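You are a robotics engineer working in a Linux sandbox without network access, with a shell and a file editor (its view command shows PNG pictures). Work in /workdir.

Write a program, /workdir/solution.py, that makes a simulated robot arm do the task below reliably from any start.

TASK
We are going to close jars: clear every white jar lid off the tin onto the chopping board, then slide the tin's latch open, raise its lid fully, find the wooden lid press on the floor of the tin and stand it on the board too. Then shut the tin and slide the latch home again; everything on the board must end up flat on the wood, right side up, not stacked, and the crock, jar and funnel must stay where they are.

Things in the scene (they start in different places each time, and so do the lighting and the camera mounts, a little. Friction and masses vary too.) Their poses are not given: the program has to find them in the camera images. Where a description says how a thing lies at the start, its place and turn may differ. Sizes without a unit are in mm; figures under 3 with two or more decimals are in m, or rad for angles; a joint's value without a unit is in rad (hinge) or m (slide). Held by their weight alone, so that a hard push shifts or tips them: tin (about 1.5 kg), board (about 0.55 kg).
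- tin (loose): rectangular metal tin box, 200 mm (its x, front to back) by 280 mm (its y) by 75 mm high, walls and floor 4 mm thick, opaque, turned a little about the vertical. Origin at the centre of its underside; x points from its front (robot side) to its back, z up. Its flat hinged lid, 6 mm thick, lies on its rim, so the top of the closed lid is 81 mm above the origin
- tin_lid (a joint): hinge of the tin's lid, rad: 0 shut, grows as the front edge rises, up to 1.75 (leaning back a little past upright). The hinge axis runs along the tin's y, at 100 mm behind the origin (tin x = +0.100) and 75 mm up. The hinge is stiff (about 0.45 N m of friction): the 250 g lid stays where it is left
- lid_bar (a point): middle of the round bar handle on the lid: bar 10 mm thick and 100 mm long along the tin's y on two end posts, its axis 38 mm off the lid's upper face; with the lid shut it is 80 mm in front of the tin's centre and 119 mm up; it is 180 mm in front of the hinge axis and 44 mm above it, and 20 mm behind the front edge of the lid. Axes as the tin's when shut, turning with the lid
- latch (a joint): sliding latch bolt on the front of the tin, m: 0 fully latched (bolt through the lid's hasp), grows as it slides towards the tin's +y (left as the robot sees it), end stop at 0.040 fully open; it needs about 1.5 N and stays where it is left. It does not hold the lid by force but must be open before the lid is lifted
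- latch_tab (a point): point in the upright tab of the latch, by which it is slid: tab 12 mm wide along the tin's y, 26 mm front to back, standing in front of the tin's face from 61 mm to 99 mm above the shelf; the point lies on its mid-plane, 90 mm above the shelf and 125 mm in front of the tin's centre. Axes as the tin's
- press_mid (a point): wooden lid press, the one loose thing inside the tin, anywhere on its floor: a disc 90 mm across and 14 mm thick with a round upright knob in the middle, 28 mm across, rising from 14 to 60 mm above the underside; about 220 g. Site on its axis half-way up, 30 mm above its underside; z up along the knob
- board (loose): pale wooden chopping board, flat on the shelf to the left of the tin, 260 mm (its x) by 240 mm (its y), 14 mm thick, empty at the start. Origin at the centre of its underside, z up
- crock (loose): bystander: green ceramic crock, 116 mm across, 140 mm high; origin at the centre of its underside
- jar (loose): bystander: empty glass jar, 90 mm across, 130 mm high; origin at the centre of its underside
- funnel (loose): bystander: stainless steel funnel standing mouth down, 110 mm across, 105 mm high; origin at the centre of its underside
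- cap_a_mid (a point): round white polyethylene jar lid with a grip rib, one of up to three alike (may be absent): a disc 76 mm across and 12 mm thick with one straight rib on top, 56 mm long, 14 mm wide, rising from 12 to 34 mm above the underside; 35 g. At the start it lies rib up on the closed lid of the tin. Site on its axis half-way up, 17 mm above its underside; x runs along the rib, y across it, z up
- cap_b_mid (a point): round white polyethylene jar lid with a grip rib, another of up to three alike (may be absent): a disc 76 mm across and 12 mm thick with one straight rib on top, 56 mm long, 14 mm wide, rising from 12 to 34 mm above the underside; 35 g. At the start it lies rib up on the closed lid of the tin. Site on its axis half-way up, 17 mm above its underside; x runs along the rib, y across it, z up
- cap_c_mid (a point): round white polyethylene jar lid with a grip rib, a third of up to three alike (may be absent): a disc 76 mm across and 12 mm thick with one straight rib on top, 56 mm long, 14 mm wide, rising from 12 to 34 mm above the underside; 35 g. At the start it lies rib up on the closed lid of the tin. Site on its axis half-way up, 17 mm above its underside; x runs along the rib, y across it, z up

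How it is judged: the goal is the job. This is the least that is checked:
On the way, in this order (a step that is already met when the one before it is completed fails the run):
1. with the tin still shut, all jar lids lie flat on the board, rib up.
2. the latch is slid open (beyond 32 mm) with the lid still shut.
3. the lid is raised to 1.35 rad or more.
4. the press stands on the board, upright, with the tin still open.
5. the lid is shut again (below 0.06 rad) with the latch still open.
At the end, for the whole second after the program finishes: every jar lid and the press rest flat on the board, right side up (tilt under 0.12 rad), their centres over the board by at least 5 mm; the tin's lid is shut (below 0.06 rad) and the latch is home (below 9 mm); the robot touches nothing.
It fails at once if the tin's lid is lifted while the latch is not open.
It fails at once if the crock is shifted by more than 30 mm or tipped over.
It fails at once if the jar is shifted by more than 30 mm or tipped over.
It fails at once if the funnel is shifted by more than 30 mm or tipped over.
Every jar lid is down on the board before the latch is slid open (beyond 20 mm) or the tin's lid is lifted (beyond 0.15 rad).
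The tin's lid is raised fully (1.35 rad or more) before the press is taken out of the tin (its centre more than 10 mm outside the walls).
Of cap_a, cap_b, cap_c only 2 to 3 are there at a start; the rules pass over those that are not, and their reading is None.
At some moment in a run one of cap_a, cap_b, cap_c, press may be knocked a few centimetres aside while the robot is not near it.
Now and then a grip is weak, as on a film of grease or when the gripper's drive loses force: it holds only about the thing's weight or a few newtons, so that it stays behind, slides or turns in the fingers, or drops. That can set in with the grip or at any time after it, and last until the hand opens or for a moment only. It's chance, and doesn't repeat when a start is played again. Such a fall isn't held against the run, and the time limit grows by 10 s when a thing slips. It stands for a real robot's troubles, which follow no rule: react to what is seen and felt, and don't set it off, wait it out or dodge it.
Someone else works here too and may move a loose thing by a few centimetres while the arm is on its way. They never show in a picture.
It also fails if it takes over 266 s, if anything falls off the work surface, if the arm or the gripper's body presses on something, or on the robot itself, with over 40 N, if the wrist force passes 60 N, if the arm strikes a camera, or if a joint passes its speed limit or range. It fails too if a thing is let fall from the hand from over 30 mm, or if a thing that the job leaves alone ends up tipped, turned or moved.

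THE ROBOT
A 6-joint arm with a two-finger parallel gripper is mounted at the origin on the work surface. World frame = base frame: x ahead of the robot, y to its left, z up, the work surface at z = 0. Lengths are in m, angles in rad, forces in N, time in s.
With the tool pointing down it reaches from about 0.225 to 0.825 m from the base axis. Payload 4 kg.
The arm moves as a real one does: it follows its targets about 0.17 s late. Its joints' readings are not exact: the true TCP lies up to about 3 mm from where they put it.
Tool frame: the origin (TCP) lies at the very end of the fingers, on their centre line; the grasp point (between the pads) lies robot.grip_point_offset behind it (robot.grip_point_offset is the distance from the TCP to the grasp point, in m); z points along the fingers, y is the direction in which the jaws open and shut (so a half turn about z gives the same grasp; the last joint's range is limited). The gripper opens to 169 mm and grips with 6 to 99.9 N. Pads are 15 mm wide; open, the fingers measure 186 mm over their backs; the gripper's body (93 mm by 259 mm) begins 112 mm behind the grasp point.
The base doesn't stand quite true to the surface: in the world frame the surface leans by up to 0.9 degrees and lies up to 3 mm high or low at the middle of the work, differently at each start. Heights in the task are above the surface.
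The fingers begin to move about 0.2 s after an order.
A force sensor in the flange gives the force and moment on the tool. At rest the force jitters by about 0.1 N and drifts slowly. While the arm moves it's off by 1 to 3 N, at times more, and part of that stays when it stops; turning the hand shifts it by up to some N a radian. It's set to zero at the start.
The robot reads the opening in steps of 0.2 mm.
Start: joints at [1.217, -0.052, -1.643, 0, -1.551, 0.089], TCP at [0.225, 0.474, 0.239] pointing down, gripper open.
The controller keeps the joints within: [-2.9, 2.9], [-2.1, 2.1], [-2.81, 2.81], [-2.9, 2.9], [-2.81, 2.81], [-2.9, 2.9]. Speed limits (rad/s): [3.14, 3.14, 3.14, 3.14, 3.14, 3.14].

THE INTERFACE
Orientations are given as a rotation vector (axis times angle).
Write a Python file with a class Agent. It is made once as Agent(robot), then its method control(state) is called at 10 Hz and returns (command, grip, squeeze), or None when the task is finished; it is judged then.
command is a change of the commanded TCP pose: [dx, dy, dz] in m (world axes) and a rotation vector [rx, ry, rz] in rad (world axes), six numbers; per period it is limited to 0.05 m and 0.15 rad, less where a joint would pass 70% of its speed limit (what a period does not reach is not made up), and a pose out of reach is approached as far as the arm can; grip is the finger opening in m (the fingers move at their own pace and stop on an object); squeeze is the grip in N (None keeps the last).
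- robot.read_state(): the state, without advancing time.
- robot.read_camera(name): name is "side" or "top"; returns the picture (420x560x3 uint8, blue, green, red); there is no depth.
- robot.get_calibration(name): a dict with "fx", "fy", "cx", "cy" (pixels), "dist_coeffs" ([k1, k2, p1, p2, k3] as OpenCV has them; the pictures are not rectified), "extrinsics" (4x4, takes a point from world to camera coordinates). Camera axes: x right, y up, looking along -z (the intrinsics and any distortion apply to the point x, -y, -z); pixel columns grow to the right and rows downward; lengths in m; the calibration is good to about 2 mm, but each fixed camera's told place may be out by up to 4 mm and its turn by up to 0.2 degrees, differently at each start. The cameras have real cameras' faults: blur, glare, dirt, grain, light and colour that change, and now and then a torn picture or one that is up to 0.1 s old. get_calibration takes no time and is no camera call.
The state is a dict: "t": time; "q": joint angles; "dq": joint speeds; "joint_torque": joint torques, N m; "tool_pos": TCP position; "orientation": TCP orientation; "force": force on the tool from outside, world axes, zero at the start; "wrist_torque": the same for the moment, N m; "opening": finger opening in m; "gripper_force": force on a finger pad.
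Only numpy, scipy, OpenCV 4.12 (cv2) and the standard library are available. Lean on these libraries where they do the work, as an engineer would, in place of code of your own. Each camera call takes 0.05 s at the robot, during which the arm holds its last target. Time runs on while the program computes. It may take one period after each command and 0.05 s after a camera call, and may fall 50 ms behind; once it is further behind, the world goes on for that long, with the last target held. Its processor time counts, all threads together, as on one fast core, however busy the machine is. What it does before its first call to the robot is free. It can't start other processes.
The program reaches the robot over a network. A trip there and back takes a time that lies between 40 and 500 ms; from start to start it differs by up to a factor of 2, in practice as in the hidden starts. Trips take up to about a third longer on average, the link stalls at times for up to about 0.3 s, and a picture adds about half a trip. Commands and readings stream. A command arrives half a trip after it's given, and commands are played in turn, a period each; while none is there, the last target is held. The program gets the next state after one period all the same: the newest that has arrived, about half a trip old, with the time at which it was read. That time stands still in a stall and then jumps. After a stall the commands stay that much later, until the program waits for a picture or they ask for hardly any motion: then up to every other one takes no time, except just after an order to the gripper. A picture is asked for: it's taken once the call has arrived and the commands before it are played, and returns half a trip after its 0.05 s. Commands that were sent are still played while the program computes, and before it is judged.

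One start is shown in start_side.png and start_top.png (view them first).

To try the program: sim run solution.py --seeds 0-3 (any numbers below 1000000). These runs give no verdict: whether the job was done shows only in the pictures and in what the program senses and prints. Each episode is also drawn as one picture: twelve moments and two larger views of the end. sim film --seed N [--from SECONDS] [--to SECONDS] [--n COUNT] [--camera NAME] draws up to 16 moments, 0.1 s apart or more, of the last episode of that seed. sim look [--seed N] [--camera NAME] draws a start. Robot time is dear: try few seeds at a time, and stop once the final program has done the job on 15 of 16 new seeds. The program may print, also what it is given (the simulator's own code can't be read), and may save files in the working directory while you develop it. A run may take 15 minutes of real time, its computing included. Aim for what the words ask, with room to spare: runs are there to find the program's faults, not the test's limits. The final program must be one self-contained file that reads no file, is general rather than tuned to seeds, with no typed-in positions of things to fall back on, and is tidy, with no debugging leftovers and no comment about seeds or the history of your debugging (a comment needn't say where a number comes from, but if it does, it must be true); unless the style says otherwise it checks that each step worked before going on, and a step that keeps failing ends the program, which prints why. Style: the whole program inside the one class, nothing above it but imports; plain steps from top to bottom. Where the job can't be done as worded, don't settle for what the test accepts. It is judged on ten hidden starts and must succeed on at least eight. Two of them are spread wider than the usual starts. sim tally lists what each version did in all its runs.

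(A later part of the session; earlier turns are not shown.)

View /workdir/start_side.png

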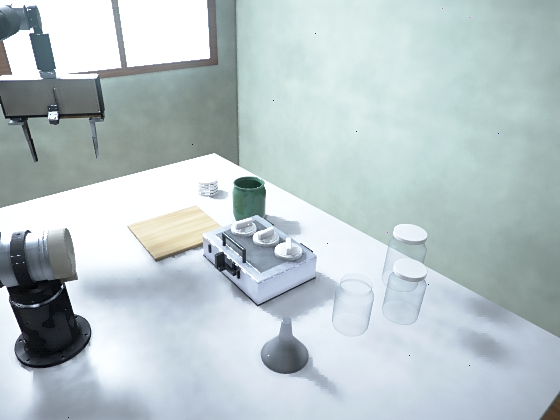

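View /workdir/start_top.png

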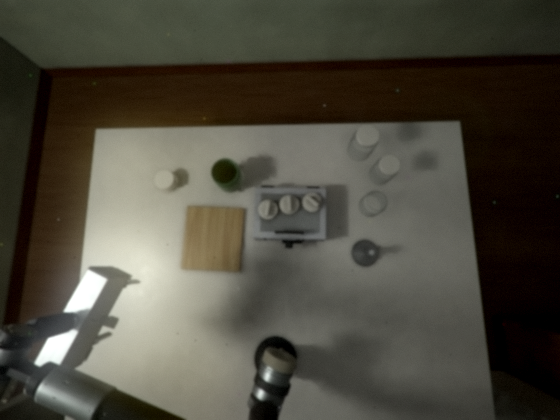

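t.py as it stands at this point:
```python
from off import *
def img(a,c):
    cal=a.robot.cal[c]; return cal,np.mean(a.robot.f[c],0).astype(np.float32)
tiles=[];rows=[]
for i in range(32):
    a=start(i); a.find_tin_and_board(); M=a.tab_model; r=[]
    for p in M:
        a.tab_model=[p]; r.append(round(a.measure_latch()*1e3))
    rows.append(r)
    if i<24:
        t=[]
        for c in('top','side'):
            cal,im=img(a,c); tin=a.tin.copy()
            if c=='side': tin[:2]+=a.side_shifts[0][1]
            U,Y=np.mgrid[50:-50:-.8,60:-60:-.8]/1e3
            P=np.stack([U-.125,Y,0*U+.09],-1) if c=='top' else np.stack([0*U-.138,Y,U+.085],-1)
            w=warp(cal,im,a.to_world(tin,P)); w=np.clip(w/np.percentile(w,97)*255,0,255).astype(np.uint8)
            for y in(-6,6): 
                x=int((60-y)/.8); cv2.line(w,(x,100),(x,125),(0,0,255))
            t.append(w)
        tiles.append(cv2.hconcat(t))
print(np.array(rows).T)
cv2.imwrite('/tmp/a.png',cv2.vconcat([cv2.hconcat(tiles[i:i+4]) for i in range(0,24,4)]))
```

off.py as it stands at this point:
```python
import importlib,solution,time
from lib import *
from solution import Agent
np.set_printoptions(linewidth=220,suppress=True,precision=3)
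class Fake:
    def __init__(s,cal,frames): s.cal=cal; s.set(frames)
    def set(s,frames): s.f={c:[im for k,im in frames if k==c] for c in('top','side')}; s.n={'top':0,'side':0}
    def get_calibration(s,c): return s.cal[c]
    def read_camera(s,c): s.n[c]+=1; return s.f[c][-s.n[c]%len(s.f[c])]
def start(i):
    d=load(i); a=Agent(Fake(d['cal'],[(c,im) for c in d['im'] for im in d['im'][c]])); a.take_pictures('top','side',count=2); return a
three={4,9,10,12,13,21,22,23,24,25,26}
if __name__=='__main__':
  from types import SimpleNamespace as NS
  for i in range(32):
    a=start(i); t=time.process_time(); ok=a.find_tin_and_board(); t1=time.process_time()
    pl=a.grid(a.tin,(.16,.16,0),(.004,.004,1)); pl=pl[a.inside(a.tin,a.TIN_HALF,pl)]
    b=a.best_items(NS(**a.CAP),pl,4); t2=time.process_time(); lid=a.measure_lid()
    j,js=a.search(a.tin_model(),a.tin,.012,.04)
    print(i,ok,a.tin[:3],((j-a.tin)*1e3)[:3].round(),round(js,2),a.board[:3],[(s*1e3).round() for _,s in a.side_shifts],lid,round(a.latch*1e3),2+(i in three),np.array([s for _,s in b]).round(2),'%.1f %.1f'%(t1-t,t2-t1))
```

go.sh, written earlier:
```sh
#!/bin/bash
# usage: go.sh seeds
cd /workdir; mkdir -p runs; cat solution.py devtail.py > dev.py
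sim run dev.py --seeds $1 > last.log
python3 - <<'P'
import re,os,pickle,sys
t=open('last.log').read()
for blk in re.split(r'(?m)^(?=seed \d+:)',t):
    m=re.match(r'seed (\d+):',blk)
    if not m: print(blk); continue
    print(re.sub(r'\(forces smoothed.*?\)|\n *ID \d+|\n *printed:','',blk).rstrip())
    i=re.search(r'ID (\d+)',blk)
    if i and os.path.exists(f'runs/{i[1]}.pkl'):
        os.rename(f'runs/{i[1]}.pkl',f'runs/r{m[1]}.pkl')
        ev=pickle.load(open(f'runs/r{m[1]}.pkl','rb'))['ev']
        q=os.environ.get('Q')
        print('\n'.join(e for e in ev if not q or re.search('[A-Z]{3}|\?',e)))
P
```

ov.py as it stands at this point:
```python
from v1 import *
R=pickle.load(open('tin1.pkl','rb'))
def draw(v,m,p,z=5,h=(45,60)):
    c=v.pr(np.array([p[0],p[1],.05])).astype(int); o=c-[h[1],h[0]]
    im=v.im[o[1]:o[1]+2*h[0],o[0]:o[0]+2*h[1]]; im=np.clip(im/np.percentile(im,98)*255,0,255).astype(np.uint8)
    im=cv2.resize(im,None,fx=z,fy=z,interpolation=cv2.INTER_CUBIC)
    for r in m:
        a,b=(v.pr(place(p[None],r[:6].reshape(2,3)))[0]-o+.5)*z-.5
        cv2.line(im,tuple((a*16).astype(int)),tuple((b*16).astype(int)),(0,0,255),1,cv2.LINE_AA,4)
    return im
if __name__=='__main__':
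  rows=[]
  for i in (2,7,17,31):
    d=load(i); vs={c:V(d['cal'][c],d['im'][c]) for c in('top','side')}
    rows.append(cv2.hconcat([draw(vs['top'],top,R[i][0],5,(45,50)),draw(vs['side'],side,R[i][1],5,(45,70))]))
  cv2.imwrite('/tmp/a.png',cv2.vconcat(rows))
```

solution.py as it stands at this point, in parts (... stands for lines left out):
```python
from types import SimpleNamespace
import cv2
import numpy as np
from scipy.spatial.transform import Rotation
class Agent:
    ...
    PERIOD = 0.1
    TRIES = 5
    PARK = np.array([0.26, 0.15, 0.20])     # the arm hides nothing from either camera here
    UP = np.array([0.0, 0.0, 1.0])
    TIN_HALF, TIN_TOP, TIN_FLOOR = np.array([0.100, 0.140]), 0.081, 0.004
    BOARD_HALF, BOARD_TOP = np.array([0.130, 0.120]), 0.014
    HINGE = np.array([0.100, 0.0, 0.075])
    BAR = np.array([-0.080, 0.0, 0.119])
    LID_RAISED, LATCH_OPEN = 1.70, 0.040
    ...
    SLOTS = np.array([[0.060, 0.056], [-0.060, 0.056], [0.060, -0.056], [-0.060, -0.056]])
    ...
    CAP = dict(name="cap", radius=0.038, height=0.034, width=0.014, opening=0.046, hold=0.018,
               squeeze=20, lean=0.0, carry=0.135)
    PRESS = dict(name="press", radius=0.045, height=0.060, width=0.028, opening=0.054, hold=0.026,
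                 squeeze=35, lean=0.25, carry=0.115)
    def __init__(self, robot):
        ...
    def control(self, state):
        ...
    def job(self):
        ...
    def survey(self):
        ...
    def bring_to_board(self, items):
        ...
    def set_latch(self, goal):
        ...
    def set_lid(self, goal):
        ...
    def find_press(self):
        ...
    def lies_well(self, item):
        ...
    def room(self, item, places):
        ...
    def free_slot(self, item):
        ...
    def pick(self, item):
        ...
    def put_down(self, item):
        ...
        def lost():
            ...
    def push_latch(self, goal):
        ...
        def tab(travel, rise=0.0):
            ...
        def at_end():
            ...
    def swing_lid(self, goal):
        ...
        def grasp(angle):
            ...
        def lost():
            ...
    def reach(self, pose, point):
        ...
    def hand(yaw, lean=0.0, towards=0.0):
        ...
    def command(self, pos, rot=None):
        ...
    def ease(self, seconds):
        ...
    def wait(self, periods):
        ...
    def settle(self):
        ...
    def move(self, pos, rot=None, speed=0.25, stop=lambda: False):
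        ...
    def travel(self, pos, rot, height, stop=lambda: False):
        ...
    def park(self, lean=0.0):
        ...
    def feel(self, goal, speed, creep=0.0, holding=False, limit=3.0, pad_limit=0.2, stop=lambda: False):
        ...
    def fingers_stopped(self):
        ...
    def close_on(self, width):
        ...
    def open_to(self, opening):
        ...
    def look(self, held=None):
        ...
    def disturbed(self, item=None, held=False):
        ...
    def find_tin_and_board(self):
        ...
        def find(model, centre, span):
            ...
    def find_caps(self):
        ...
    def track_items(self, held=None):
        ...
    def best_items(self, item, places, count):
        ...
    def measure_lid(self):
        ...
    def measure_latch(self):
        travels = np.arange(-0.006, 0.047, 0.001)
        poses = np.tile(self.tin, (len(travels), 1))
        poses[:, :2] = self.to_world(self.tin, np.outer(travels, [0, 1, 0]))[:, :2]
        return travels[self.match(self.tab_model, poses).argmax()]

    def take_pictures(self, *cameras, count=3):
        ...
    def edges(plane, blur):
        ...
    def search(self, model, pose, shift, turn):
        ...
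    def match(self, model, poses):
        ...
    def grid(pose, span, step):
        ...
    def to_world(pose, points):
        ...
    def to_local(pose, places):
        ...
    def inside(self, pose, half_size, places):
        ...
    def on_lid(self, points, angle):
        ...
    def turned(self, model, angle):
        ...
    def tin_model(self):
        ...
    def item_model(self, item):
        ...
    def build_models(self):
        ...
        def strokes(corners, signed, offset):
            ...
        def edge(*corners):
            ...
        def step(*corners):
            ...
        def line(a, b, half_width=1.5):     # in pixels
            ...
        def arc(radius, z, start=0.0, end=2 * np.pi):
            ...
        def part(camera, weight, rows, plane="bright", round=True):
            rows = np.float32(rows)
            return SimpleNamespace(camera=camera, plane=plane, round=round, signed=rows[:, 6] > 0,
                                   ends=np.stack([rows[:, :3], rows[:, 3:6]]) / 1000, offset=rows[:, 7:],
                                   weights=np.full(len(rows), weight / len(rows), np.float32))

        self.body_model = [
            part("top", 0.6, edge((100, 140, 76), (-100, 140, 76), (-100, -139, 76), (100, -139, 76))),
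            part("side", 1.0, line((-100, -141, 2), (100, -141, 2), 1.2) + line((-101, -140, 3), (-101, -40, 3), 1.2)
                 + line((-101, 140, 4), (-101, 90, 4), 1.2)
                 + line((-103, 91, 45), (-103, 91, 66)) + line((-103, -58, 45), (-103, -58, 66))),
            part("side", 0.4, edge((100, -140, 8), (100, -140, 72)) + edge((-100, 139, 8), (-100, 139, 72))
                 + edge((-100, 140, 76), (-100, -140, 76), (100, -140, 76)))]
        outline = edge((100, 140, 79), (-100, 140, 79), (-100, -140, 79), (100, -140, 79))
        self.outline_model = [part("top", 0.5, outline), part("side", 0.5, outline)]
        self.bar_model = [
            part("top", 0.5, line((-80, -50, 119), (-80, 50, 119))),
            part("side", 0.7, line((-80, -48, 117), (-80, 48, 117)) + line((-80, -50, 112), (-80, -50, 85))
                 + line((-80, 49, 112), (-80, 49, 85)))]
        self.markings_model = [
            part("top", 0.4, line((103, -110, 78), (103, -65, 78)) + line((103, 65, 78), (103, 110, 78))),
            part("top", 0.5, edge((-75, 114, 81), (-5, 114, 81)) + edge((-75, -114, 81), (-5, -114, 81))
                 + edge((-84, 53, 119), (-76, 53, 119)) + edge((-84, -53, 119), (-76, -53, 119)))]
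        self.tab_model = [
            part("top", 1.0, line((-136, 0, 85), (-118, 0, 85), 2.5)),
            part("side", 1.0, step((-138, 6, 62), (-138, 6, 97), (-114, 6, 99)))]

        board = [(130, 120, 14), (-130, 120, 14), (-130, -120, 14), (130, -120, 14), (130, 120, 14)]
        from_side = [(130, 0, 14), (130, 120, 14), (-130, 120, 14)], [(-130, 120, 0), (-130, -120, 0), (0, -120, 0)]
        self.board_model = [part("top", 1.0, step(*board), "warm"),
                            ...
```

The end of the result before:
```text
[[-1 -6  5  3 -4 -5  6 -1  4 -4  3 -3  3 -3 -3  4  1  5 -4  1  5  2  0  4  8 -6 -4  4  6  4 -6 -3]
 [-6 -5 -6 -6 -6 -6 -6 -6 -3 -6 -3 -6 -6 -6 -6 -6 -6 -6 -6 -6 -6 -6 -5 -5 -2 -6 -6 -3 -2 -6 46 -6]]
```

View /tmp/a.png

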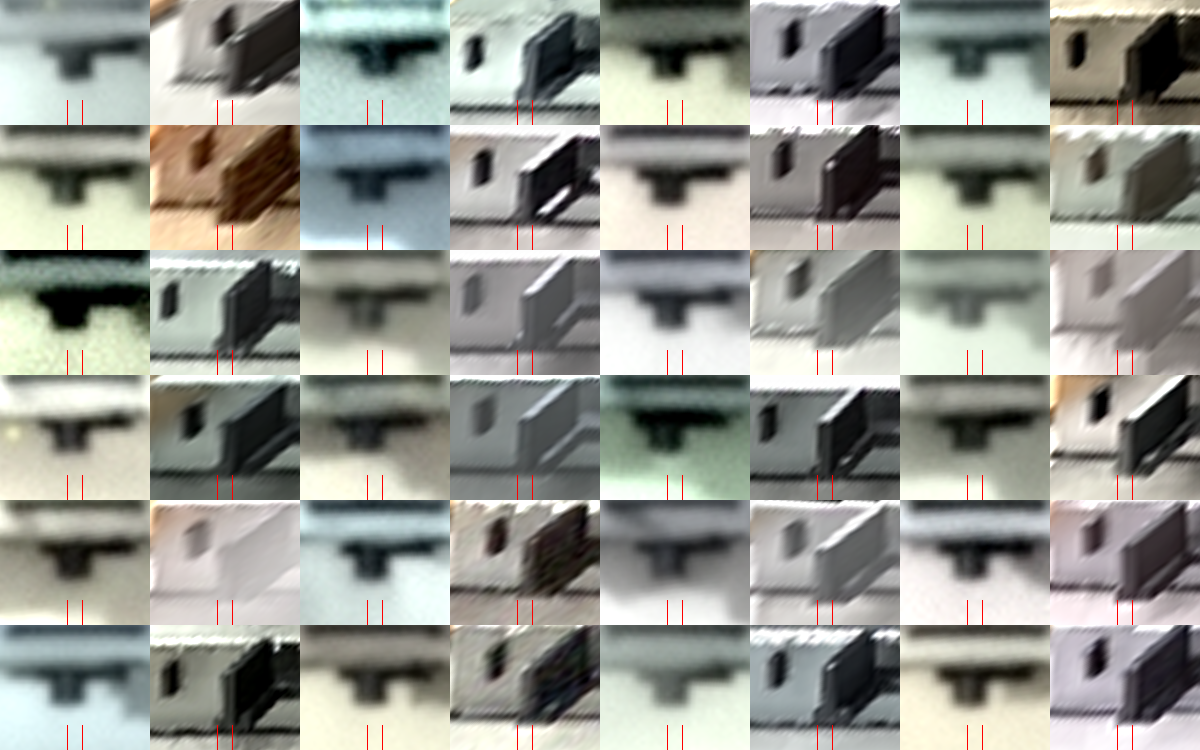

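```bash
cd /workdir; sed -i 's/line((-136, 0, 85), (-118, 0, 85), 2.5)/line((-135, 0, 70), (-119, 0, 70), 3.2)/; s/step((-138, 6, 62), (-138, 6, 97), (-114, 6, 99))/step((-138, -2, 62), (-138, -2, 96))/; s/np.arange(-0.006, 0.047, 0.001)/np.arange(-0.010, 0.051, 0.001)/' solution.py; python3 t.py; ./go.sh 4-4
```

```text
[[ 0 -2  4  3  5  4  3  0  4  5  4  5  4  6  6  3  1  3  6  3  4  3  2  3  6  6  5  3  5  5  2  3]
 [-2 -6 -3 -8 -2 -2  1 -2 -3  2  0  1 -4  6 -3 -4  6  1  3  3 -4 -5  0 -3  0  2 -4 -4  1  2  7 -3]]

seed 4: ran (163.24 s, 3.98 s of it while the program computed)
  peaks : {'wrist_N': 14.36, 'joint_speed': 0.54}
    Done.
seed 4 drawn, picture: /workdir/pics/film_35_4.png
1 run
2.0 survey 0 tin (548 -147 -6 0) board (458 190 -3 0) lid 0.00 latch 4 c(591 -147 -23 81) c(566 -233 -71 81) c(593 -61 6 81)
10.2   grip 14.4 18.9N 
17.4   touch put from goal [ 2.3 -0.1 12.1] op 14.4
22.8 look 3 tin (548 -147 -6 0) board (458 191 -3 0) lid 0.00 latch 4 c(592 -147 -27 81) c(564 -230 -75 81) c(521 243 -1 14)
29.5   grip 13.8 20.0N 
37.3   touch put from goal [-0.4 -0.4 12.2] op 13.8
42.4 look 6 tin (548 -147 -6 0) board (458 191 -3 0) lid 0.00 latch 5 c(400 251 -4 14) c(566 -233 -71 81) c(521 243 -2 14)
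49.2   grip 14.0 20.0N 
56.6   touch put from goal [-0.8 -0.7 10.8] op 13.8
62.0 look 9 tin (548 -147 -6 0) board (458 191 -3 0) lid 0.00 latch 5 c(400 250 -6 14) c(511 131 -6 14) c(521 242 -2 14)
73.1   touch latch from goal [-1.2 -5.6 -0.4] op 44.0
78.1 look 11 tin (548 -146 -6 0) board (458 191 -3 0) lid 0.00 latch 43 c(400 251 -4 14) c(511 131 -1 14) c(520 242 -1 14)
87.1   touch lid from goal [-11.5   1.9  -2. ] op 40.0
88.6   grip 9.3 12.0N 
98.2   bias [ 0.2 -0.   0. ] shift [1.5 8. ]
102.6 look 13 tin (570 -150 -5 0) board (459 192 -3 0) lid 1.60 latch 44 c(401 251 -4 14) c(510 132 -3 14) c(521 242 -1 14)
110.9   grip 27.3 35.0N 
118.5   touch put from goal [ 0.2  0.2 12.5] op 27.3
123.2 look 16 tin (570 -150 -5 0) board (459 192 -3 0) lid 1.60 latch 45 c(400 251 -4 14) c(510 132 -2 14) c(521 242 -2 14) p(389 120 0 14)
131.8   grip 9.5 12.0N 
140.2   touch lid from goal [ 1.8 -0.4 21.9] op 8.7
141.9   bias [ 0.2 -0.   0. ] shift [1.5 8. ]
146.3 look 18 tin (572 -151 -6 0) board (458 191 -3 0) lid 0.00 latch 43 c(400 251 -4 14) c(511 132 -6 14) c(520 242 -1 14) p(390 119 0 14)
156.7   touch latch from goal [ 0.9 14.1 -0.9] op 44.0
161.9 look 20 tin (572 -152 -5 0) board (458 192 -3 0) lid 0.00 latch 3 c(400 251 -5 14) c(510 132 -3 14) c(520 242 -1 14) p(389 119 0 14)
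<stdin>:12: SyntaxWarning: invalid escape sequence '\?'
```

View /workdir/pics/film_35_4.png

```bash
cd /workdir; sed -i "s/re.search('\[A-Z\]{3}/re.search(r'[A-Z]{3}/" go.sh; cat > show.py <<'E'
import pickle,sys,numpy as np
np.set_printoptions(linewidth=200,suppress=True,precision=1,floatmode='fixed')
d=pickle.load(open(f'runs/r{sys.argv[1]}.pkl','rb'));a,b=float(sys.argv[2]),float(sys.argv[3]);k=int(sys.argv[4]) if len(sys.argv)>4 else 1
for s in [s for s in d['log'] if a<=s['t']<=b][::k]:
    print(s['tag'],'%.1f'%s['t'],s['tool_pos']*1e3,(s['cmd']-s['tool_pos'])*1e3,s['force'],'%.1f %.2f lid %.2f'%(s['opening']*1e3,s['gripper_force'],s['lid']))
E
python3 show.py 4 68.5 74 2;  python3 show.py 4 86 98 2; python3 show.py 4 131 141.5 3; python3 show.py 4 152 157.5 2
```

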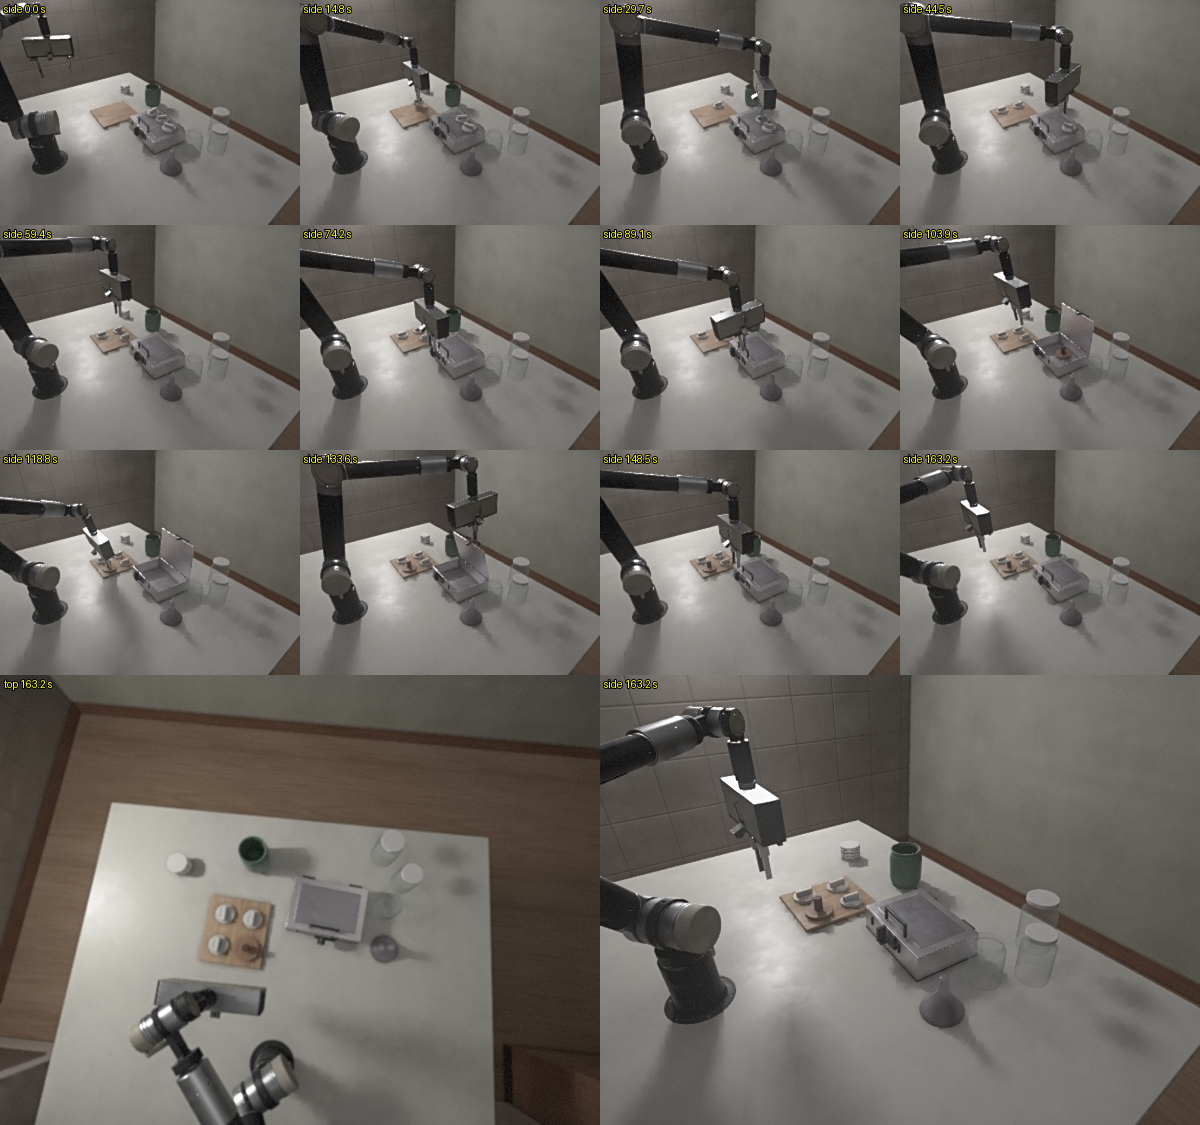

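```text
latch 68.6 [ 421.6 -125.8   82.8] [1.5 6.0 1.2] [0.5 5.4 0.6] 44.0 0.00 lid 0.00
latch 68.8 [ 422.3 -122.4   83.1] [1.1 5.8 0.9] [0.5 5.6 0.0] 44.0 0.00 lid 0.00
latch 69.0 [ 422.8 -119.1   83.5] [0.9 5.7 0.5] [-0.0  4.8  0.1] 44.0 0.00 lid 0.00
latch 69.2 [ 423.3 -115.9   83.6] [0.8 5.7 0.4] [0.9 4.6 0.3] 44.0 0.00 lid 0.00
latch 69.4 [ 423.4 -112.9   83.6] [1.0 5.8 0.4] [0.8 3.7 0.1] 44.0 0.62 lid 0.00
latch 69.6 [ 423.7 -109.7   83.6] [1.0 5.8 0.4] [ 0.5  3.3 -0.3] 44.0 0.62 lid 0.00
latch 69.8 [ 424.0 -106.5   83.5] [1.0 5.8 0.5] [ 0.7  4.2 -0.2] 44.0 0.62 lid 0.00
latch 70.0 [ 424.4 -103.2   83.5] [1.0 5.7 0.5] [ 0.6  3.7 -0.5] 44.0 0.62 lid 0.00
latch 70.2 [ 424.7 -100.2   83.5] [1.0 5.9 0.5] [ 0.2  3.9 -0.7] 44.0 0.62 lid 0.00
latch 70.4 [425.0 -96.9  83.5] [1.0 5.7 0.5] [ 0.8  3.6 -0.9] 44.0 0.62 lid 0.00
latch 70.6 [425.3 -93.7  83.5] [1.0 5.7 0.5] [ 0.3  4.2 -1.0] 44.0 0.62 lid 0.00
latch 70.8 [425.6 -90.5  83.5] [0.8 3.9 0.5] [ 1.1  3.2 -0.4] 44.0 0.62 lid 0.00
latch 71.0 [425.9 -87.9  83.6] [0.7 2.8 0.4] [ 1.4  3.7 -1.3] 44.0 0.61 lid 0.00
latch 71.2 [426.0 -86.4  83.6] [0.7 2.7 0.4] [ 1.1  3.4 -1.3] 44.0 0.61 lid 0.00
latch 71.3 [426.0 -85.6  83.6] [0.8 3.2 0.4] [ 1.2  3.2 -1.3] 44.0 0.61 lid 0.00
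latch 71.6 [426.2 -83.9  83.6] [0.8 2.9 0.4] [ 1.3  3.5 -0.7] 44.0 0.61 lid 0.00
latch 71.8 [426.3 -82.6  83.6] [0.8 3.0 0.4] [ 1.2  3.7 -0.8] 44.0 0.61 lid 0.00
latch 72.0 [426.4 -81.2  83.6] [0.8 3.0 0.4] [1.0 3.8 0.0] 44.0 0.61 lid 0.00
latch 72.2 [426.6 -79.8  83.6] [0.8 3.0 0.4] [ 1.2  4.6 -0.6] 44.0 0.61 lid 0.00
latch 72.4 [426.7 -78.4  83.6] [0.8 3.0 0.4] [1.0 3.6 0.2] 44.0 0.61 lid 0.00
latch 72.6 [426.9 -76.9  83.6] [0.8 2.9 0.4] [ 1.5  4.0 -0.1] 44.0 0.61 lid 0.00
latch 72.8 [426.9 -75.5  83.6] [0.9 2.9 0.4] [1.7 3.1 0.4] 44.0 0.61 lid 0.00
latch 73.0 [427.0 -74.3  83.6] [ 0.6 -0.1  0.4] [1.9 2.4 0.7] 44.0 1.13 lid 0.00
latch 73.2 [427.1 -72.9  83.6] [ 0.2 -5.6  0.4] [1.6 2.8 0.8] 44.0 1.14 lid 0.00
latch 73.3 [426.7 -73.0  83.5] [ -0.3 -13.2   0.5] [ 1.3  5.0 -0.2] 44.0 0.00 lid 0.00
latch 73.6 [424.8 -76.5  83.5] [  1.2 -13.7   0.5] [ 0.7  5.4 -0.1] 44.0 0.00 lid 0.00
look 73.8 [424.1 -84.5  82.7] [ 2.0 -5.8 13.3] [0.6 6.4 0.8] 44.0 0.00 lid 0.00
look 74.0 [424.6 -90.1  83.6] [ 1.4 -0.1 41.2] [ 0.1  5.6 -0.5] 44.0 0.00 lid 0.00
lid 86.0 [ 478.6 -138.1  101.7] [ 2.7 -1.0  0.8] [ 1.2 -0.4 -1.2] 40.0 0.00 lid 0.00
lid 86.2 [ 480.0 -138.2  101.9] [ 2.7 -1.0  0.8] [ 0.8 -1.0 -0.8] 40.0 0.00 lid 0.00
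lid 86.4 [ 481.5 -138.3  102.1] [ 2.6 -1.0  0.8] [ 0.6 -0.6 -0.5] 40.0 0.00 lid 0.00
lid 86.6 [ 482.9 -138.5  102.2] [ 2.6 -1.0  0.8] [ 1.1 -0.6 -0.9] 40.0 0.00 lid 0.00
lid 86.8 [ 484.2 -138.6  102.4] [ 2.6 -1.0  0.8] [ 1.1 -0.2 -1.0] 40.0 0.00 lid 0.00
lid 87.0 [ 485.2 -138.7  102.4] [-0.1 -0.7  0.6] [-3.4 -0.1  2.0] 40.0 2.04 lid 0.00
lid 87.2 [ 486.0 -138.8  102.4] [-6.1 -0.1 -0.1] [-3.0 -0.2  0.7] 40.0 1.65 lid 0.00
lid 87.4 [ 485.7 -138.7  103.2] [-13.9   0.7  -1.9] [ 1.6 -0.4 -0.4] 40.0 0.00 lid 0.00
lid 87.6 [ 479.2 -137.6  102.4] [-8.9 -0.3 -1.2] [ 1.3 -1.4 -0.4] 40.0 0.00 lid 0.00
lid 87.8 [ 472.6 -137.1  101.3] [-2.3 -0.8 -0.1] [ 1.7 -0.9 -0.3] 40.0 0.00 lid 0.00
lid 88.0 [ 470.6 -137.2  100.9] [-0.3 -0.7  0.3] [ 1.9 -1.0 -0.2] 40.0 0.00 lid 0.00
lid 88.2 [ 470.2 -137.3  100.7] [ 0.1 -0.6  0.4] [ 1.9 -1.0 -0.2] 40.0 0.00 lid 0.00
lid 88.4 [ 470.9 -137.4  100.8] [-0.6 -0.4  0.3] [ 3.7 -1.0 -1.5] 9.3 12.00 lid 0.00
lid 88.6 [ 470.9 -137.4  100.8] [-0.5 -0.4  0.6] [ 3.3 -1.1 -1.0] 9.3 12.00 lid 0.00
lid 88.8 [ 470.8 -137.4  100.8] [-0.0 -0.5  2.6] [ 4.0 -1.1 -1.2] 9.3 12.00 lid 0.01
lid 89.0 [ 470.2 -137.2  100.8] [ 1.7 -0.8  6.6] [ 5.6 -1.4 -0.6] 9.3 12.00 lid 0.03
lid 89.2 [ 468.4 -136.7  101.6] [ 5.1 -1.5 11.3] [ 2.9 -1.5 -5.1] 9.3 12.00 lid 0.07
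lid 89.4 [ 469.9 -136.9  107.0] [ 6.0 -1.6 13.0] [ 2.9 -1.3 -5.4] 9.3 12.00 lid 0.11
lid 89.6 [ 472.1 -137.1  113.9] [ 7.1 -1.7 14.5] [-0.3 -0.3 -5.4] 9.3 12.00 lid 0.16
lid 89.8 [ 475.5 -137.7  121.7] [ 7.9 -1.6 16.2] [-1.2  0.3 -4.4] 9.3 12.00 lid 0.21
lid 90.0 [ 479.5 -138.3  130.0] [ 9.3 -1.5 18.1] [-2.0 -0.3 -4.0] 9.5 12.01 lid 0.27
lid 90.2 [ 484.4 -138.9  140.0] [11.0 -1.6 18.9] [-1.5 -0.5 -3.5] 9.5 12.00 lid 0.34
lid 90.4 [ 490.1 -139.6  150.5] [13.0 -1.7 19.6] [-1.6 -0.3 -4.5] 9.5 12.00 lid 0.42
lid 90.6 [ 497.1 -140.4  161.4] [15.2 -1.9 19.7] [-2.7 -0.1 -3.8] 9.5 12.00 lid 0.49
lid 90.8 [ 505.3 -141.2  172.4] [17.4 -2.2 19.3] [-2.3 -0.5 -3.5] 9.5 12.00 lid 0.57
lid 91.0 [ 514.7 -142.2  183.4] [19.5 -2.4 18.5] [-2.6 -0.8 -3.4] 9.5 12.00 lid 0.66
lid 91.2 [ 525.0 -143.1  193.5] [21.9 -2.8 17.7] [-2.8 -1.0 -3.4] 9.5 12.00 lid 0.74
lid 91.4 [ 537.3 -144.3  203.9] [23.2 -3.0 15.6] [-1.3 -0.9 -3.7] 9.5 12.00 lid 0.83
lid 91.6 [ 550.2 -145.6  212.9] [24.5 -3.3 13.7] [-2.2 -0.6 -3.2] 9.5 12.00 lid 0.91
lid 91.8 [ 564.0 -147.0  220.9] [25.5 -3.4 11.5] [-2.2 -0.4 -2.3] 9.5 12.00 lid 1.00
lid 92.0 [ 578.3 -148.6  227.7] [26.0 -3.4  9.2] [-2.3 -0.1 -2.2] 9.5 12.00 lid 1.08
lid 92.2 [ 593.1 -150.2  233.2] [26.1 -3.4  6.8] [-1.9 -0.2 -2.2] 9.5 12.00 lid 1.17
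lid 92.4 [ 608.0 -151.8  237.4] [25.7 -3.3  4.4] [-3.3 -0.1 -0.9] 9.5 12.00 lid 1.25
lid 92.6 [ 622.8 -153.4  240.4] [24.8 -3.1  2.0] [-3.0 -0.6 -0.6] 9.5 12.00 lid 1.32
lid 92.8 [ 637.3 -155.0  242.5] [23.4 -2.9 -0.4] [-3.5 -0.6  3.3] 9.5 12.00 lid 1.39
lid 93.0 [ 651.5 -156.5  243.9] [21.2 -2.7 -3.0] [-3.7 -0.2  7.2] 9.5 12.00 lid 1.46
lid 93.2 [ 665.0 -157.9  244.5] [18.4 -2.4 -5.3] [-3.2  0.0  8.9] 9.5 12.00 lid 1.52
lid 93.4 [ 677.0 -159.2  244.2] [15.9 -2.2 -7.1] [-1.7 -0.3 10.2] 9.5 12.00 lid 1.57
lid 93.6 [ 688.6 -160.3  243.2] [12.2 -1.8 -8.2] [-0.9  0.1 11.0] 9.5 12.00 lid 1.61
lid 93.8 [ 698.3 -161.3  241.8] [ 8.9 -1.5 -8.8] [ 0.4  0.6 12.3] 9.5 12.00 lid 1.65
lid 94.0 [ 706.3 -162.1  240.2] [ 5.6 -1.2 -8.8] [ 0.2 -0.7 13.2] 9.5 12.00 lid 1.68
lid 94.2 [ 713.1 -162.8  238.6] [ 1.7 -0.8 -8.3] [ 0.9 -0.1 13.4] 9.5 12.00 lid 1.69
lid 94.4 [ 717.9 -163.3  237.3] [-2.2 -0.4 -7.4] [ 1.7 -0.8 13.3] 9.5 12.00 lid 1.70
lid 94.6 [ 720.5 -163.6  236.6] [-4.8 -0.1 -6.6] [ 2.1 -0.4 13.3] 9.5 12.00 lid 1.70
lid 94.8 [ 721.3 -163.7  236.4] [-5.5 -0.1 -6.4] [ 1.7 -0.4 13.3] 9.5 12.00 lid 1.70
lid 95.0 [ 721.4 -163.7  236.3] [-5.6 -0.1 -6.4] [ 2.1 -0.8 12.8] 9.5 12.00 lid 1.70
lid 95.2 [ 721.4 -163.7  236.3] [-5.6 -0.1 -6.4] [ 2.4 -0.6 12.7] 9.5 12.00 lid 1.70
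lid 95.4 [ 721.4 -163.7  236.3] [-5.6 -0.1 -6.4] [ 2.0 -0.9 12.9] 9.5 12.00 lid 1.70
lid 95.6 [ 721.4 -163.7  236.3] [-5.6 -0.1 -6.4] [ 2.1 -0.7 12.8] 9.5 12.00 lid 1.70
lid 95.8 [ 721.4 -163.7  236.3] [-5.6 -0.0 -6.3] [ 2.0 -1.0 13.1] 9.5 12.00 lid 1.70
lid 96.0 [ 721.4 -163.7  236.3] [-5.7 -0.1 -6.4] [ 2.0 -1.0 13.0] 9.5 12.00 lid 1.70
lid 96.2 [ 721.4 -163.7  236.3] [-5.6 -0.0 -6.4] [ 2.1 -0.8 12.9] 9.5 12.00 lid 1.70
lid 96.4 [ 721.4 -163.7  236.3] [-5.6 -0.1 -6.4] [ 1.9 -0.6 12.8] 9.5 12.00 lid 1.70
lid 96.6 [ 721.4 -163.7  236.3] [-5.6 -0.1 -6.4] [ 2.2 -0.8 13.0] 9.5 12.00 lid 1.70
lid 96.8 [ 721.4 -163.7  236.3] [-5.6 -0.1 -6.3] [ 2.4 -1.3  9.0] 9.8 2.69 lid 1.70
lid 97.0 [ 717.8 -163.6  231.4] [-2.1 -0.1 -1.5] [ 1.5 -0.8 -0.1] 26.4 0.00 lid 1.70
lid 97.2 [ 716.3 -163.3  229.5] [-0.6 -0.5  0.4] [ 1.6 -1.1 -0.1] 27.1 0.00 lid 1.70
lid 97.4 [ 715.8 -163.1  228.9] [-1.2 -0.5 10.4] [ 1.3 -1.1 -0.4] 27.1 0.00 lid 1.70
lid 97.6 [ 714.1 -162.7  228.8] [-2.1 -0.7 32.2] [ 0.7 -1.3 -1.3] 27.1 0.00 lid 1.70
lid 97.8 [ 712.8 -162.4  241.0] [-3.7 -0.6 44.1] [ 2.0 -0.8 -0.5] 27.1 0.00 lid 1.70
lid 131.0 [ 719.8 -163.8  235.3] [1.2 0.2 0.5] [ 1.0 -1.2  0.0] 27.1 0.00 lid 1.60
lid 131.3 [ 719.8 -163.8  235.2] [1.1 0.2 0.6] [ 1.2 -1.2  0.2] 27.1 0.00 lid 1.60
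lid 131.6 [ 720.6 -163.9  235.3] [0.4 0.3 0.4] [ 2.3 -1.4  1.7] 9.5 11.99 lid 1.60
lid 131.9 [ 720.6 -163.9  235.3] [-0.7  0.4  0.7] [ 2.0 -1.0  1.8] 9.5 11.99 lid 1.59
lid 132.2 [ 720.6 -163.9  235.3] [-6.3  0.9  2.2] [ 4.0 -1.4  5.6] 9.5 11.99 lid 1.56
lid 132.5 [ 715.9 -163.2  236.4] [-11.6   1.1   3.2] [ 5.6 -1.5  4.8] 9.5 11.99 lid 1.51
lid 132.8 [ 705.7 -161.7  238.5] [-15.0   0.8   3.0] [ 5.5 -1.4  4.7] 9.5 12.00 lid 1.43
lid 133.1 [ 692.5 -160.4  240.9] [-18.7   1.0   1.5] [ 5.7 -1.6  4.9] 9.5 12.00 lid 1.34
lid 133.4 [ 675.8 -158.8  242.0] [-21.4   1.1  -0.4] [ 3.7 -0.9  5.7] 9.5 12.00 lid 1.24
lid 133.7 [ 656.3 -156.9  241.0] [-23.0   1.1  -2.7] [ 3.8 -1.3  3.6] 9.5 12.00 lid 1.12
lid 134.0 [ 635.1 -154.8  237.6] [-23.5   1.0  -5.4] [ 4.0 -0.1  3.3] 9.5 12.00 lid 1.00
lid 134.3 [ 613.4 -152.9  232.2] [-23.3   1.1  -9.1] [4.1 2.5 2.5] 9.5 11.99 lid 0.87
lid 134.6 [ 591.7 -151.7  223.7] [-22.0   1.8 -12.2] [3.7 2.0 2.1] 9.5 12.01 lid 0.74
lid 134.9 [ 571.3 -150.2  212.3] [-19.8   1.9 -14.8] [3.8 2.3 2.4] 9.5 12.01 lid 0.62
lid 135.2 [ 552.8 -148.8  198.7] [-17.0   1.8 -16.5] [3.6 1.2 1.4] 9.3 12.00 lid 0.50
lid 135.5 [ 536.8 -147.5  183.7] [-13.8   1.7 -17.1] [3.3 1.3 0.4] 9.3 12.01 lid 0.39
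lid 135.8 [ 523.7 -146.5  168.2] [-10.5   1.6 -16.5] [3.9 1.4 0.6] 9.3 12.03 lid 0.30
lid 136.1 [ 513.4 -145.7  153.2] [ -7.3   1.4 -14.7] [4.3 0.2 0.5] 9.1 12.10 lid 0.22
lid 136.4 [ 506.0 -145.0  140.1] [ -4.6   1.2 -12.0] [3.4 0.4 0.6] 8.9 12.07 lid 0.15
lid 136.7 [ 500.8 -144.5  129.0] [-2.0  0.9 -7.7] [ 2.6 -0.4  0.5] 8.9 12.14 lid 0.11
lid 137.0 [ 497.8 -144.2  121.6] [ 0.1  0.7 -2.8] [ 3.5 -1.1  0.6] 8.9 12.15 lid 0.10
lid 137.3 [ 496.6 -144.1  118.6] [1.3 0.6 0.3] [ 2.0 -1.6  1.4] 8.9 12.16 lid 0.10
lid 137.6 [ 496.5 -144.1  118.3] [ 1.2  0.6 -0.9] [ 1.9 -1.3  1.3] 8.9 12.16 lid 0.10
lid 137.9 [ 496.3 -144.1  117.7] [ 0.9  0.6 -4.7] [ 2.2 -1.4  1.5] 8.9 12.23 lid 0.10
lid 138.2 [ 495.1 -143.9  114.0] [ 1.6  0.6 -5.6] [ 0.2 -1.0  1.6] 8.7 12.16 lid 0.10
lid 138.5 [ 494.5 -144.2  109.2] [ 1.9  0.9 -2.8] [-2.0 -0.1  2.3] 8.7 12.19 lid 0.10
lid 138.8 [ 495.1 -144.0  106.4] [ 1.0  0.7 -2.1] [-2.0 -2.5  2.1] 8.7 12.22 lid 0.10
lid 139.1 [ 495.0 -143.7  104.2] [ 0.8  0.4 -2.0] [-2.1 -2.6  2.3] 8.7 12.25 lid 0.10
lid 139.4 [ 494.7 -143.5  102.1] [ 0.9  0.2 -2.0] [-2.2 -1.4  3.0] 8.7 12.26 lid 0.10
lid 139.7 [ 494.4 -143.4  100.0] [ 0.9  0.2 -2.0] [-2.5 -1.1  2.7] 8.7 12.28 lid 0.10
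lid 140.0 [ 494.3 -143.4   98.2] [ 0.8  0.2 -2.2] [-3.4  0.1  5.1] 8.7 12.22 lid 0.10
lid 140.3 [ 495.1 -143.6   98.0] [ 0.2  0.3 -0.0] [-4.7  0.1 13.0] 8.7 11.98 lid 0.00
lid 140.6 [ 495.4 -143.5   97.3] [-0.1  0.2  0.6] [ 1.2 -0.5 -0.0] 18.9 0.00 lid 0.00
lid 140.9 [ 495.1 -143.4   97.2] [0.2 0.1 0.7] [ 0.8 -0.9 -0.1] 27.1 0.00 lid 0.00
lid 141.2 [ 494.4 -143.2   97.1] [-1.3  0.2 20.1] [ 1.3 -1.0  0.1] 27.1 0.00 lid 0.00
lid 141.5 [ 491.0 -142.5  107.3] [-2.3 -0.2 45.8] [ 0.6 -1.2 -1.6] 27.1 0.00 lid 0.00
latch 152.0 [449.5 -95.1  83.3] [0.6 0.0 0.7] [0.9 5.4 0.1] 44.0 0.00 lid 0.00
latch 152.2 [449.5 -95.1  83.1] [0.6 0.0 0.9] [1.0 5.2 0.2] 44.0 0.00 lid 0.00
latch 152.4 [449.5 -95.1  83.1] [0.6 0.0 0.9] [0.9 5.5 0.4] 44.0 0.00 lid 0.00
latch 152.6 [449.5 -95.1  83.1] [ 0.3 -3.2  0.9] [0.8 5.1 0.4] 44.0 0.00 lid 0.00
latch 152.8 [449.3 -95.7  82.9] [ 0.2 -5.7  1.1] [0.6 5.7 0.5] 44.0 0.00 lid 0.00
latch 153.0 [448.7 -98.3  82.5] [ 0.5 -6.3  1.5] [0.8 5.9 0.1] 44.0 0.00 lid 0.00
latch 153.2 [ 447.8 -102.0   82.1] [ 1.1 -5.8  1.9] [ 0.6  5.9 -0.2] 44.0 0.00 lid 0.00
latch 153.4 [ 447.5 -105.4   82.2] [ 1.0 -5.5  1.8] [0.7 5.5 0.4] 44.0 0.00 lid 0.00
latch 153.6 [ 447.8 -108.7   82.8] [ 0.4 -5.4  1.2] [ 0.7  5.8 -0.8] 44.0 0.00 lid 0.00
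latch 153.8 [ 447.7 -111.6   82.9] [ 0.2 -5.8  1.1] [ 0.8  6.5 -0.4] 44.0 0.62 lid 0.00
latch 154.0 [ 447.4 -114.9   82.9] [ 0.2 -5.7  1.1] [ 0.6  6.9 -0.5] 44.0 0.61 lid 0.00
latch 154.2 [ 447.0 -118.1   83.0] [ 0.2 -5.6  1.0] [ 0.3  6.4 -0.7] 44.0 0.61 lid 0.00
latch 154.4 [ 446.7 -121.2   83.0] [ 0.2 -5.6  1.0] [ 0.5  7.2 -0.8] 44.0 0.61 lid 0.00
latch 154.6 [ 446.4 -124.6   83.0] [ 0.2 -5.5  1.0] [-0.3  7.1 -0.5] 44.0 0.61 lid 0.00
latch 154.8 [ 446.1 -127.7   83.0] [ 0.2 -5.5  1.0] [ 0.2  7.8 -0.9] 44.0 0.61 lid 0.00
latch 155.0 [ 445.8 -130.8   83.0] [ 0.2 -5.7  1.0] [-0.2  7.2 -0.9] 44.0 0.61 lid 0.00
latch 155.2 [ 445.6 -134.0   83.1] [ 0.1 -5.7  0.9] [-0.6  7.4 -0.5] 44.0 0.61 lid 0.00
latch 155.4 [ 445.3 -137.2   83.1] [ 0.0 -5.7  0.9] [-1.0  7.2 -1.2] 44.0 0.61 lid 0.00
latch 155.6 [ 444.9 -140.5   83.1] [ 0.1 -4.6  0.9] [-1.1  7.3 -0.9] 44.0 0.61 lid 0.00
latch 155.8 [ 444.6 -143.5   83.1] [ 0.3 -3.0  0.9] [-0.6  7.0 -0.1] 44.0 0.61 lid 0.00
latch 156.0 [ 444.5 -145.4   83.1] [ 0.4 -2.5  0.9] [-0.1  7.2 -0.1] 44.0 0.61 lid 0.00
latch 156.2 [ 444.3 -146.9   83.1] [ 0.4 -2.4  0.9] [-0.4  6.9 -0.1] 44.0 0.61 lid 0.00
latch 156.4 [ 444.2 -148.2   83.1] [ 0.4 -2.4  0.9] [-0.3  7.3  0.1] 44.0 0.61 lid 0.00
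latch 156.6 [ 444.1 -149.6   83.1] [ 0.5 -0.1  0.9] [-0.8  8.4  0.7] 44.0 1.24 lid 0.00
latch 156.8 [ 444.2 -150.7   83.1] [0.9 5.2 0.9] [-0.1  7.6 -0.1] 44.0 0.79 lid 0.00
latch 157.0 [ 444.5 -150.3   83.2] [ 1.3 12.5  0.8] [0.7 5.3 0.3] 44.0 0.00 lid 0.00
latch 157.2 [ 446.1 -145.7   84.1] [ 0.1 11.9 -0.1] [0.8 5.1 0.1] 44.0 0.00 lid 0.00
look 157.4 [ 446.5 -137.5   83.6] [-0.3  3.8 12.5] [0.4 4.8 0.5] 44.0 0.00 lid 0.00
```

```bash
cd /workdir; cat > viz.py <<'E'
from off import *
import sys,copy
def shot(seed,k,state='after',d=None):
    d=d or pickle.load(open(f'runs/r{seed}.pkl','rb')); s=d['shots'][k]
    a=Agent(Fake(d['cal'],s['frames'])); vars(a).update(copy.deepcopy(s.get(state,s['after'])))
    a.take_pictures(*[c for c in('top','side') if a.robot.f[c]],count=3 if s['kind']!='glance' else len(a.robot.f['side'])); return a,s
def draw(a,c,z=4,over=True):
    im=np.median(a.robot.f[c],0); cal=a.robot.cal[c]
    cen=proj(cal,np.r_[(a.tin[:2]+a.board[:2])/2+[0.02,-.02],.08]).astype(int); h=(65,100)
    o=cen-[h[1],h[0]]; im=im[o[1]:o[1]+2*h[0],o[0]:o[0]+2*h[1]]; im=np.clip(im/np.percentile(im,99)*255,0,255).astype(np.uint8)
    im=cv2.resize(im,None,fx=z,fy=z,interpolation=cv2.INTER_CUBIC)
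    if over:
      for m,p in [(a.turned(a.outline_model,a.lid)+a.body_model[:1],a.tin),(a.board_model,a.board)]+[(a.item_model(i)[:2] if i.name=='cap' else a.item_model(i),i.pose) for i in a.items]:
        p=p.copy()
        if c=='side':
            pl,sh=np.array(a.side_shifts).swapaxes(0,1); p[:2]+=sh[np.linalg.norm(pl-p[:2],axis=1).argmin()]
        for part in m:
            if part.camera!=c: continue
            for u in ((proj(cal,a.to_world(p,part.ends.reshape(-1,3)))-o+.5)*z-.5): cv2.circle(im,tuple(u.astype(int)),1,(0,0,255),-1)
    return im
if __name__=='__main__':
    rows=[]
    for arg in sys.argv[1:]:
        seed,k=arg.split(':'); a,s=shot(seed,int(k))
        ims=[draw(a,c) if a.robot.f[c] else np.zeros((520,800,3),np.uint8) for c in('top','side')]
        cv2.putText(ims[0],f"{arg} {s['kind']} t={s['t']:.0f}",(5,20),0,.7,(0,0,255),2); rows.append(cv2.hconcat(ims))
    cv2.imwrite('/tmp/a.png',cv2.vconcat(rows))
E
python3 viz.py 4:13 4:14 4:16; python3 show.py 4 117 120 5
```

View /tmp/a.png

```text
put 117.0 [395.6 138.6  54.0] [ 0.4 -0.1 -6.0] [-0.3  5.7 -2.8] 27.3 34.99 lid 1.60
put 117.5 [395.6 138.6  46.1] [ 0.4 -0.1 -1.6] [-0.3  5.3 -3.1] 27.3 34.99 lid 1.60
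put 118.0 [395.6 138.6  42.6] [ 0.4 -0.1 -1.6] [ 0.3  5.0 -3.2] 27.3 34.99 lid 1.60
put 118.5 [396.5 138.8  40.5] [-0.6 -0.2  0.0] [-2.7  4.9  5.9] 27.3 35.00 lid 1.60
put 119.0 [396.6 138.7  40.0] [-0.6 -0.1  0.5] [-0.3  4.9 -0.9] 52.6 0.00 lid 1.60
look 119.5 [395.5 138.5  39.6] [ 0.4  0.1 25.8] [ 0.1  5.0 -1.3] 53.9 0.00 lid 1.60
```

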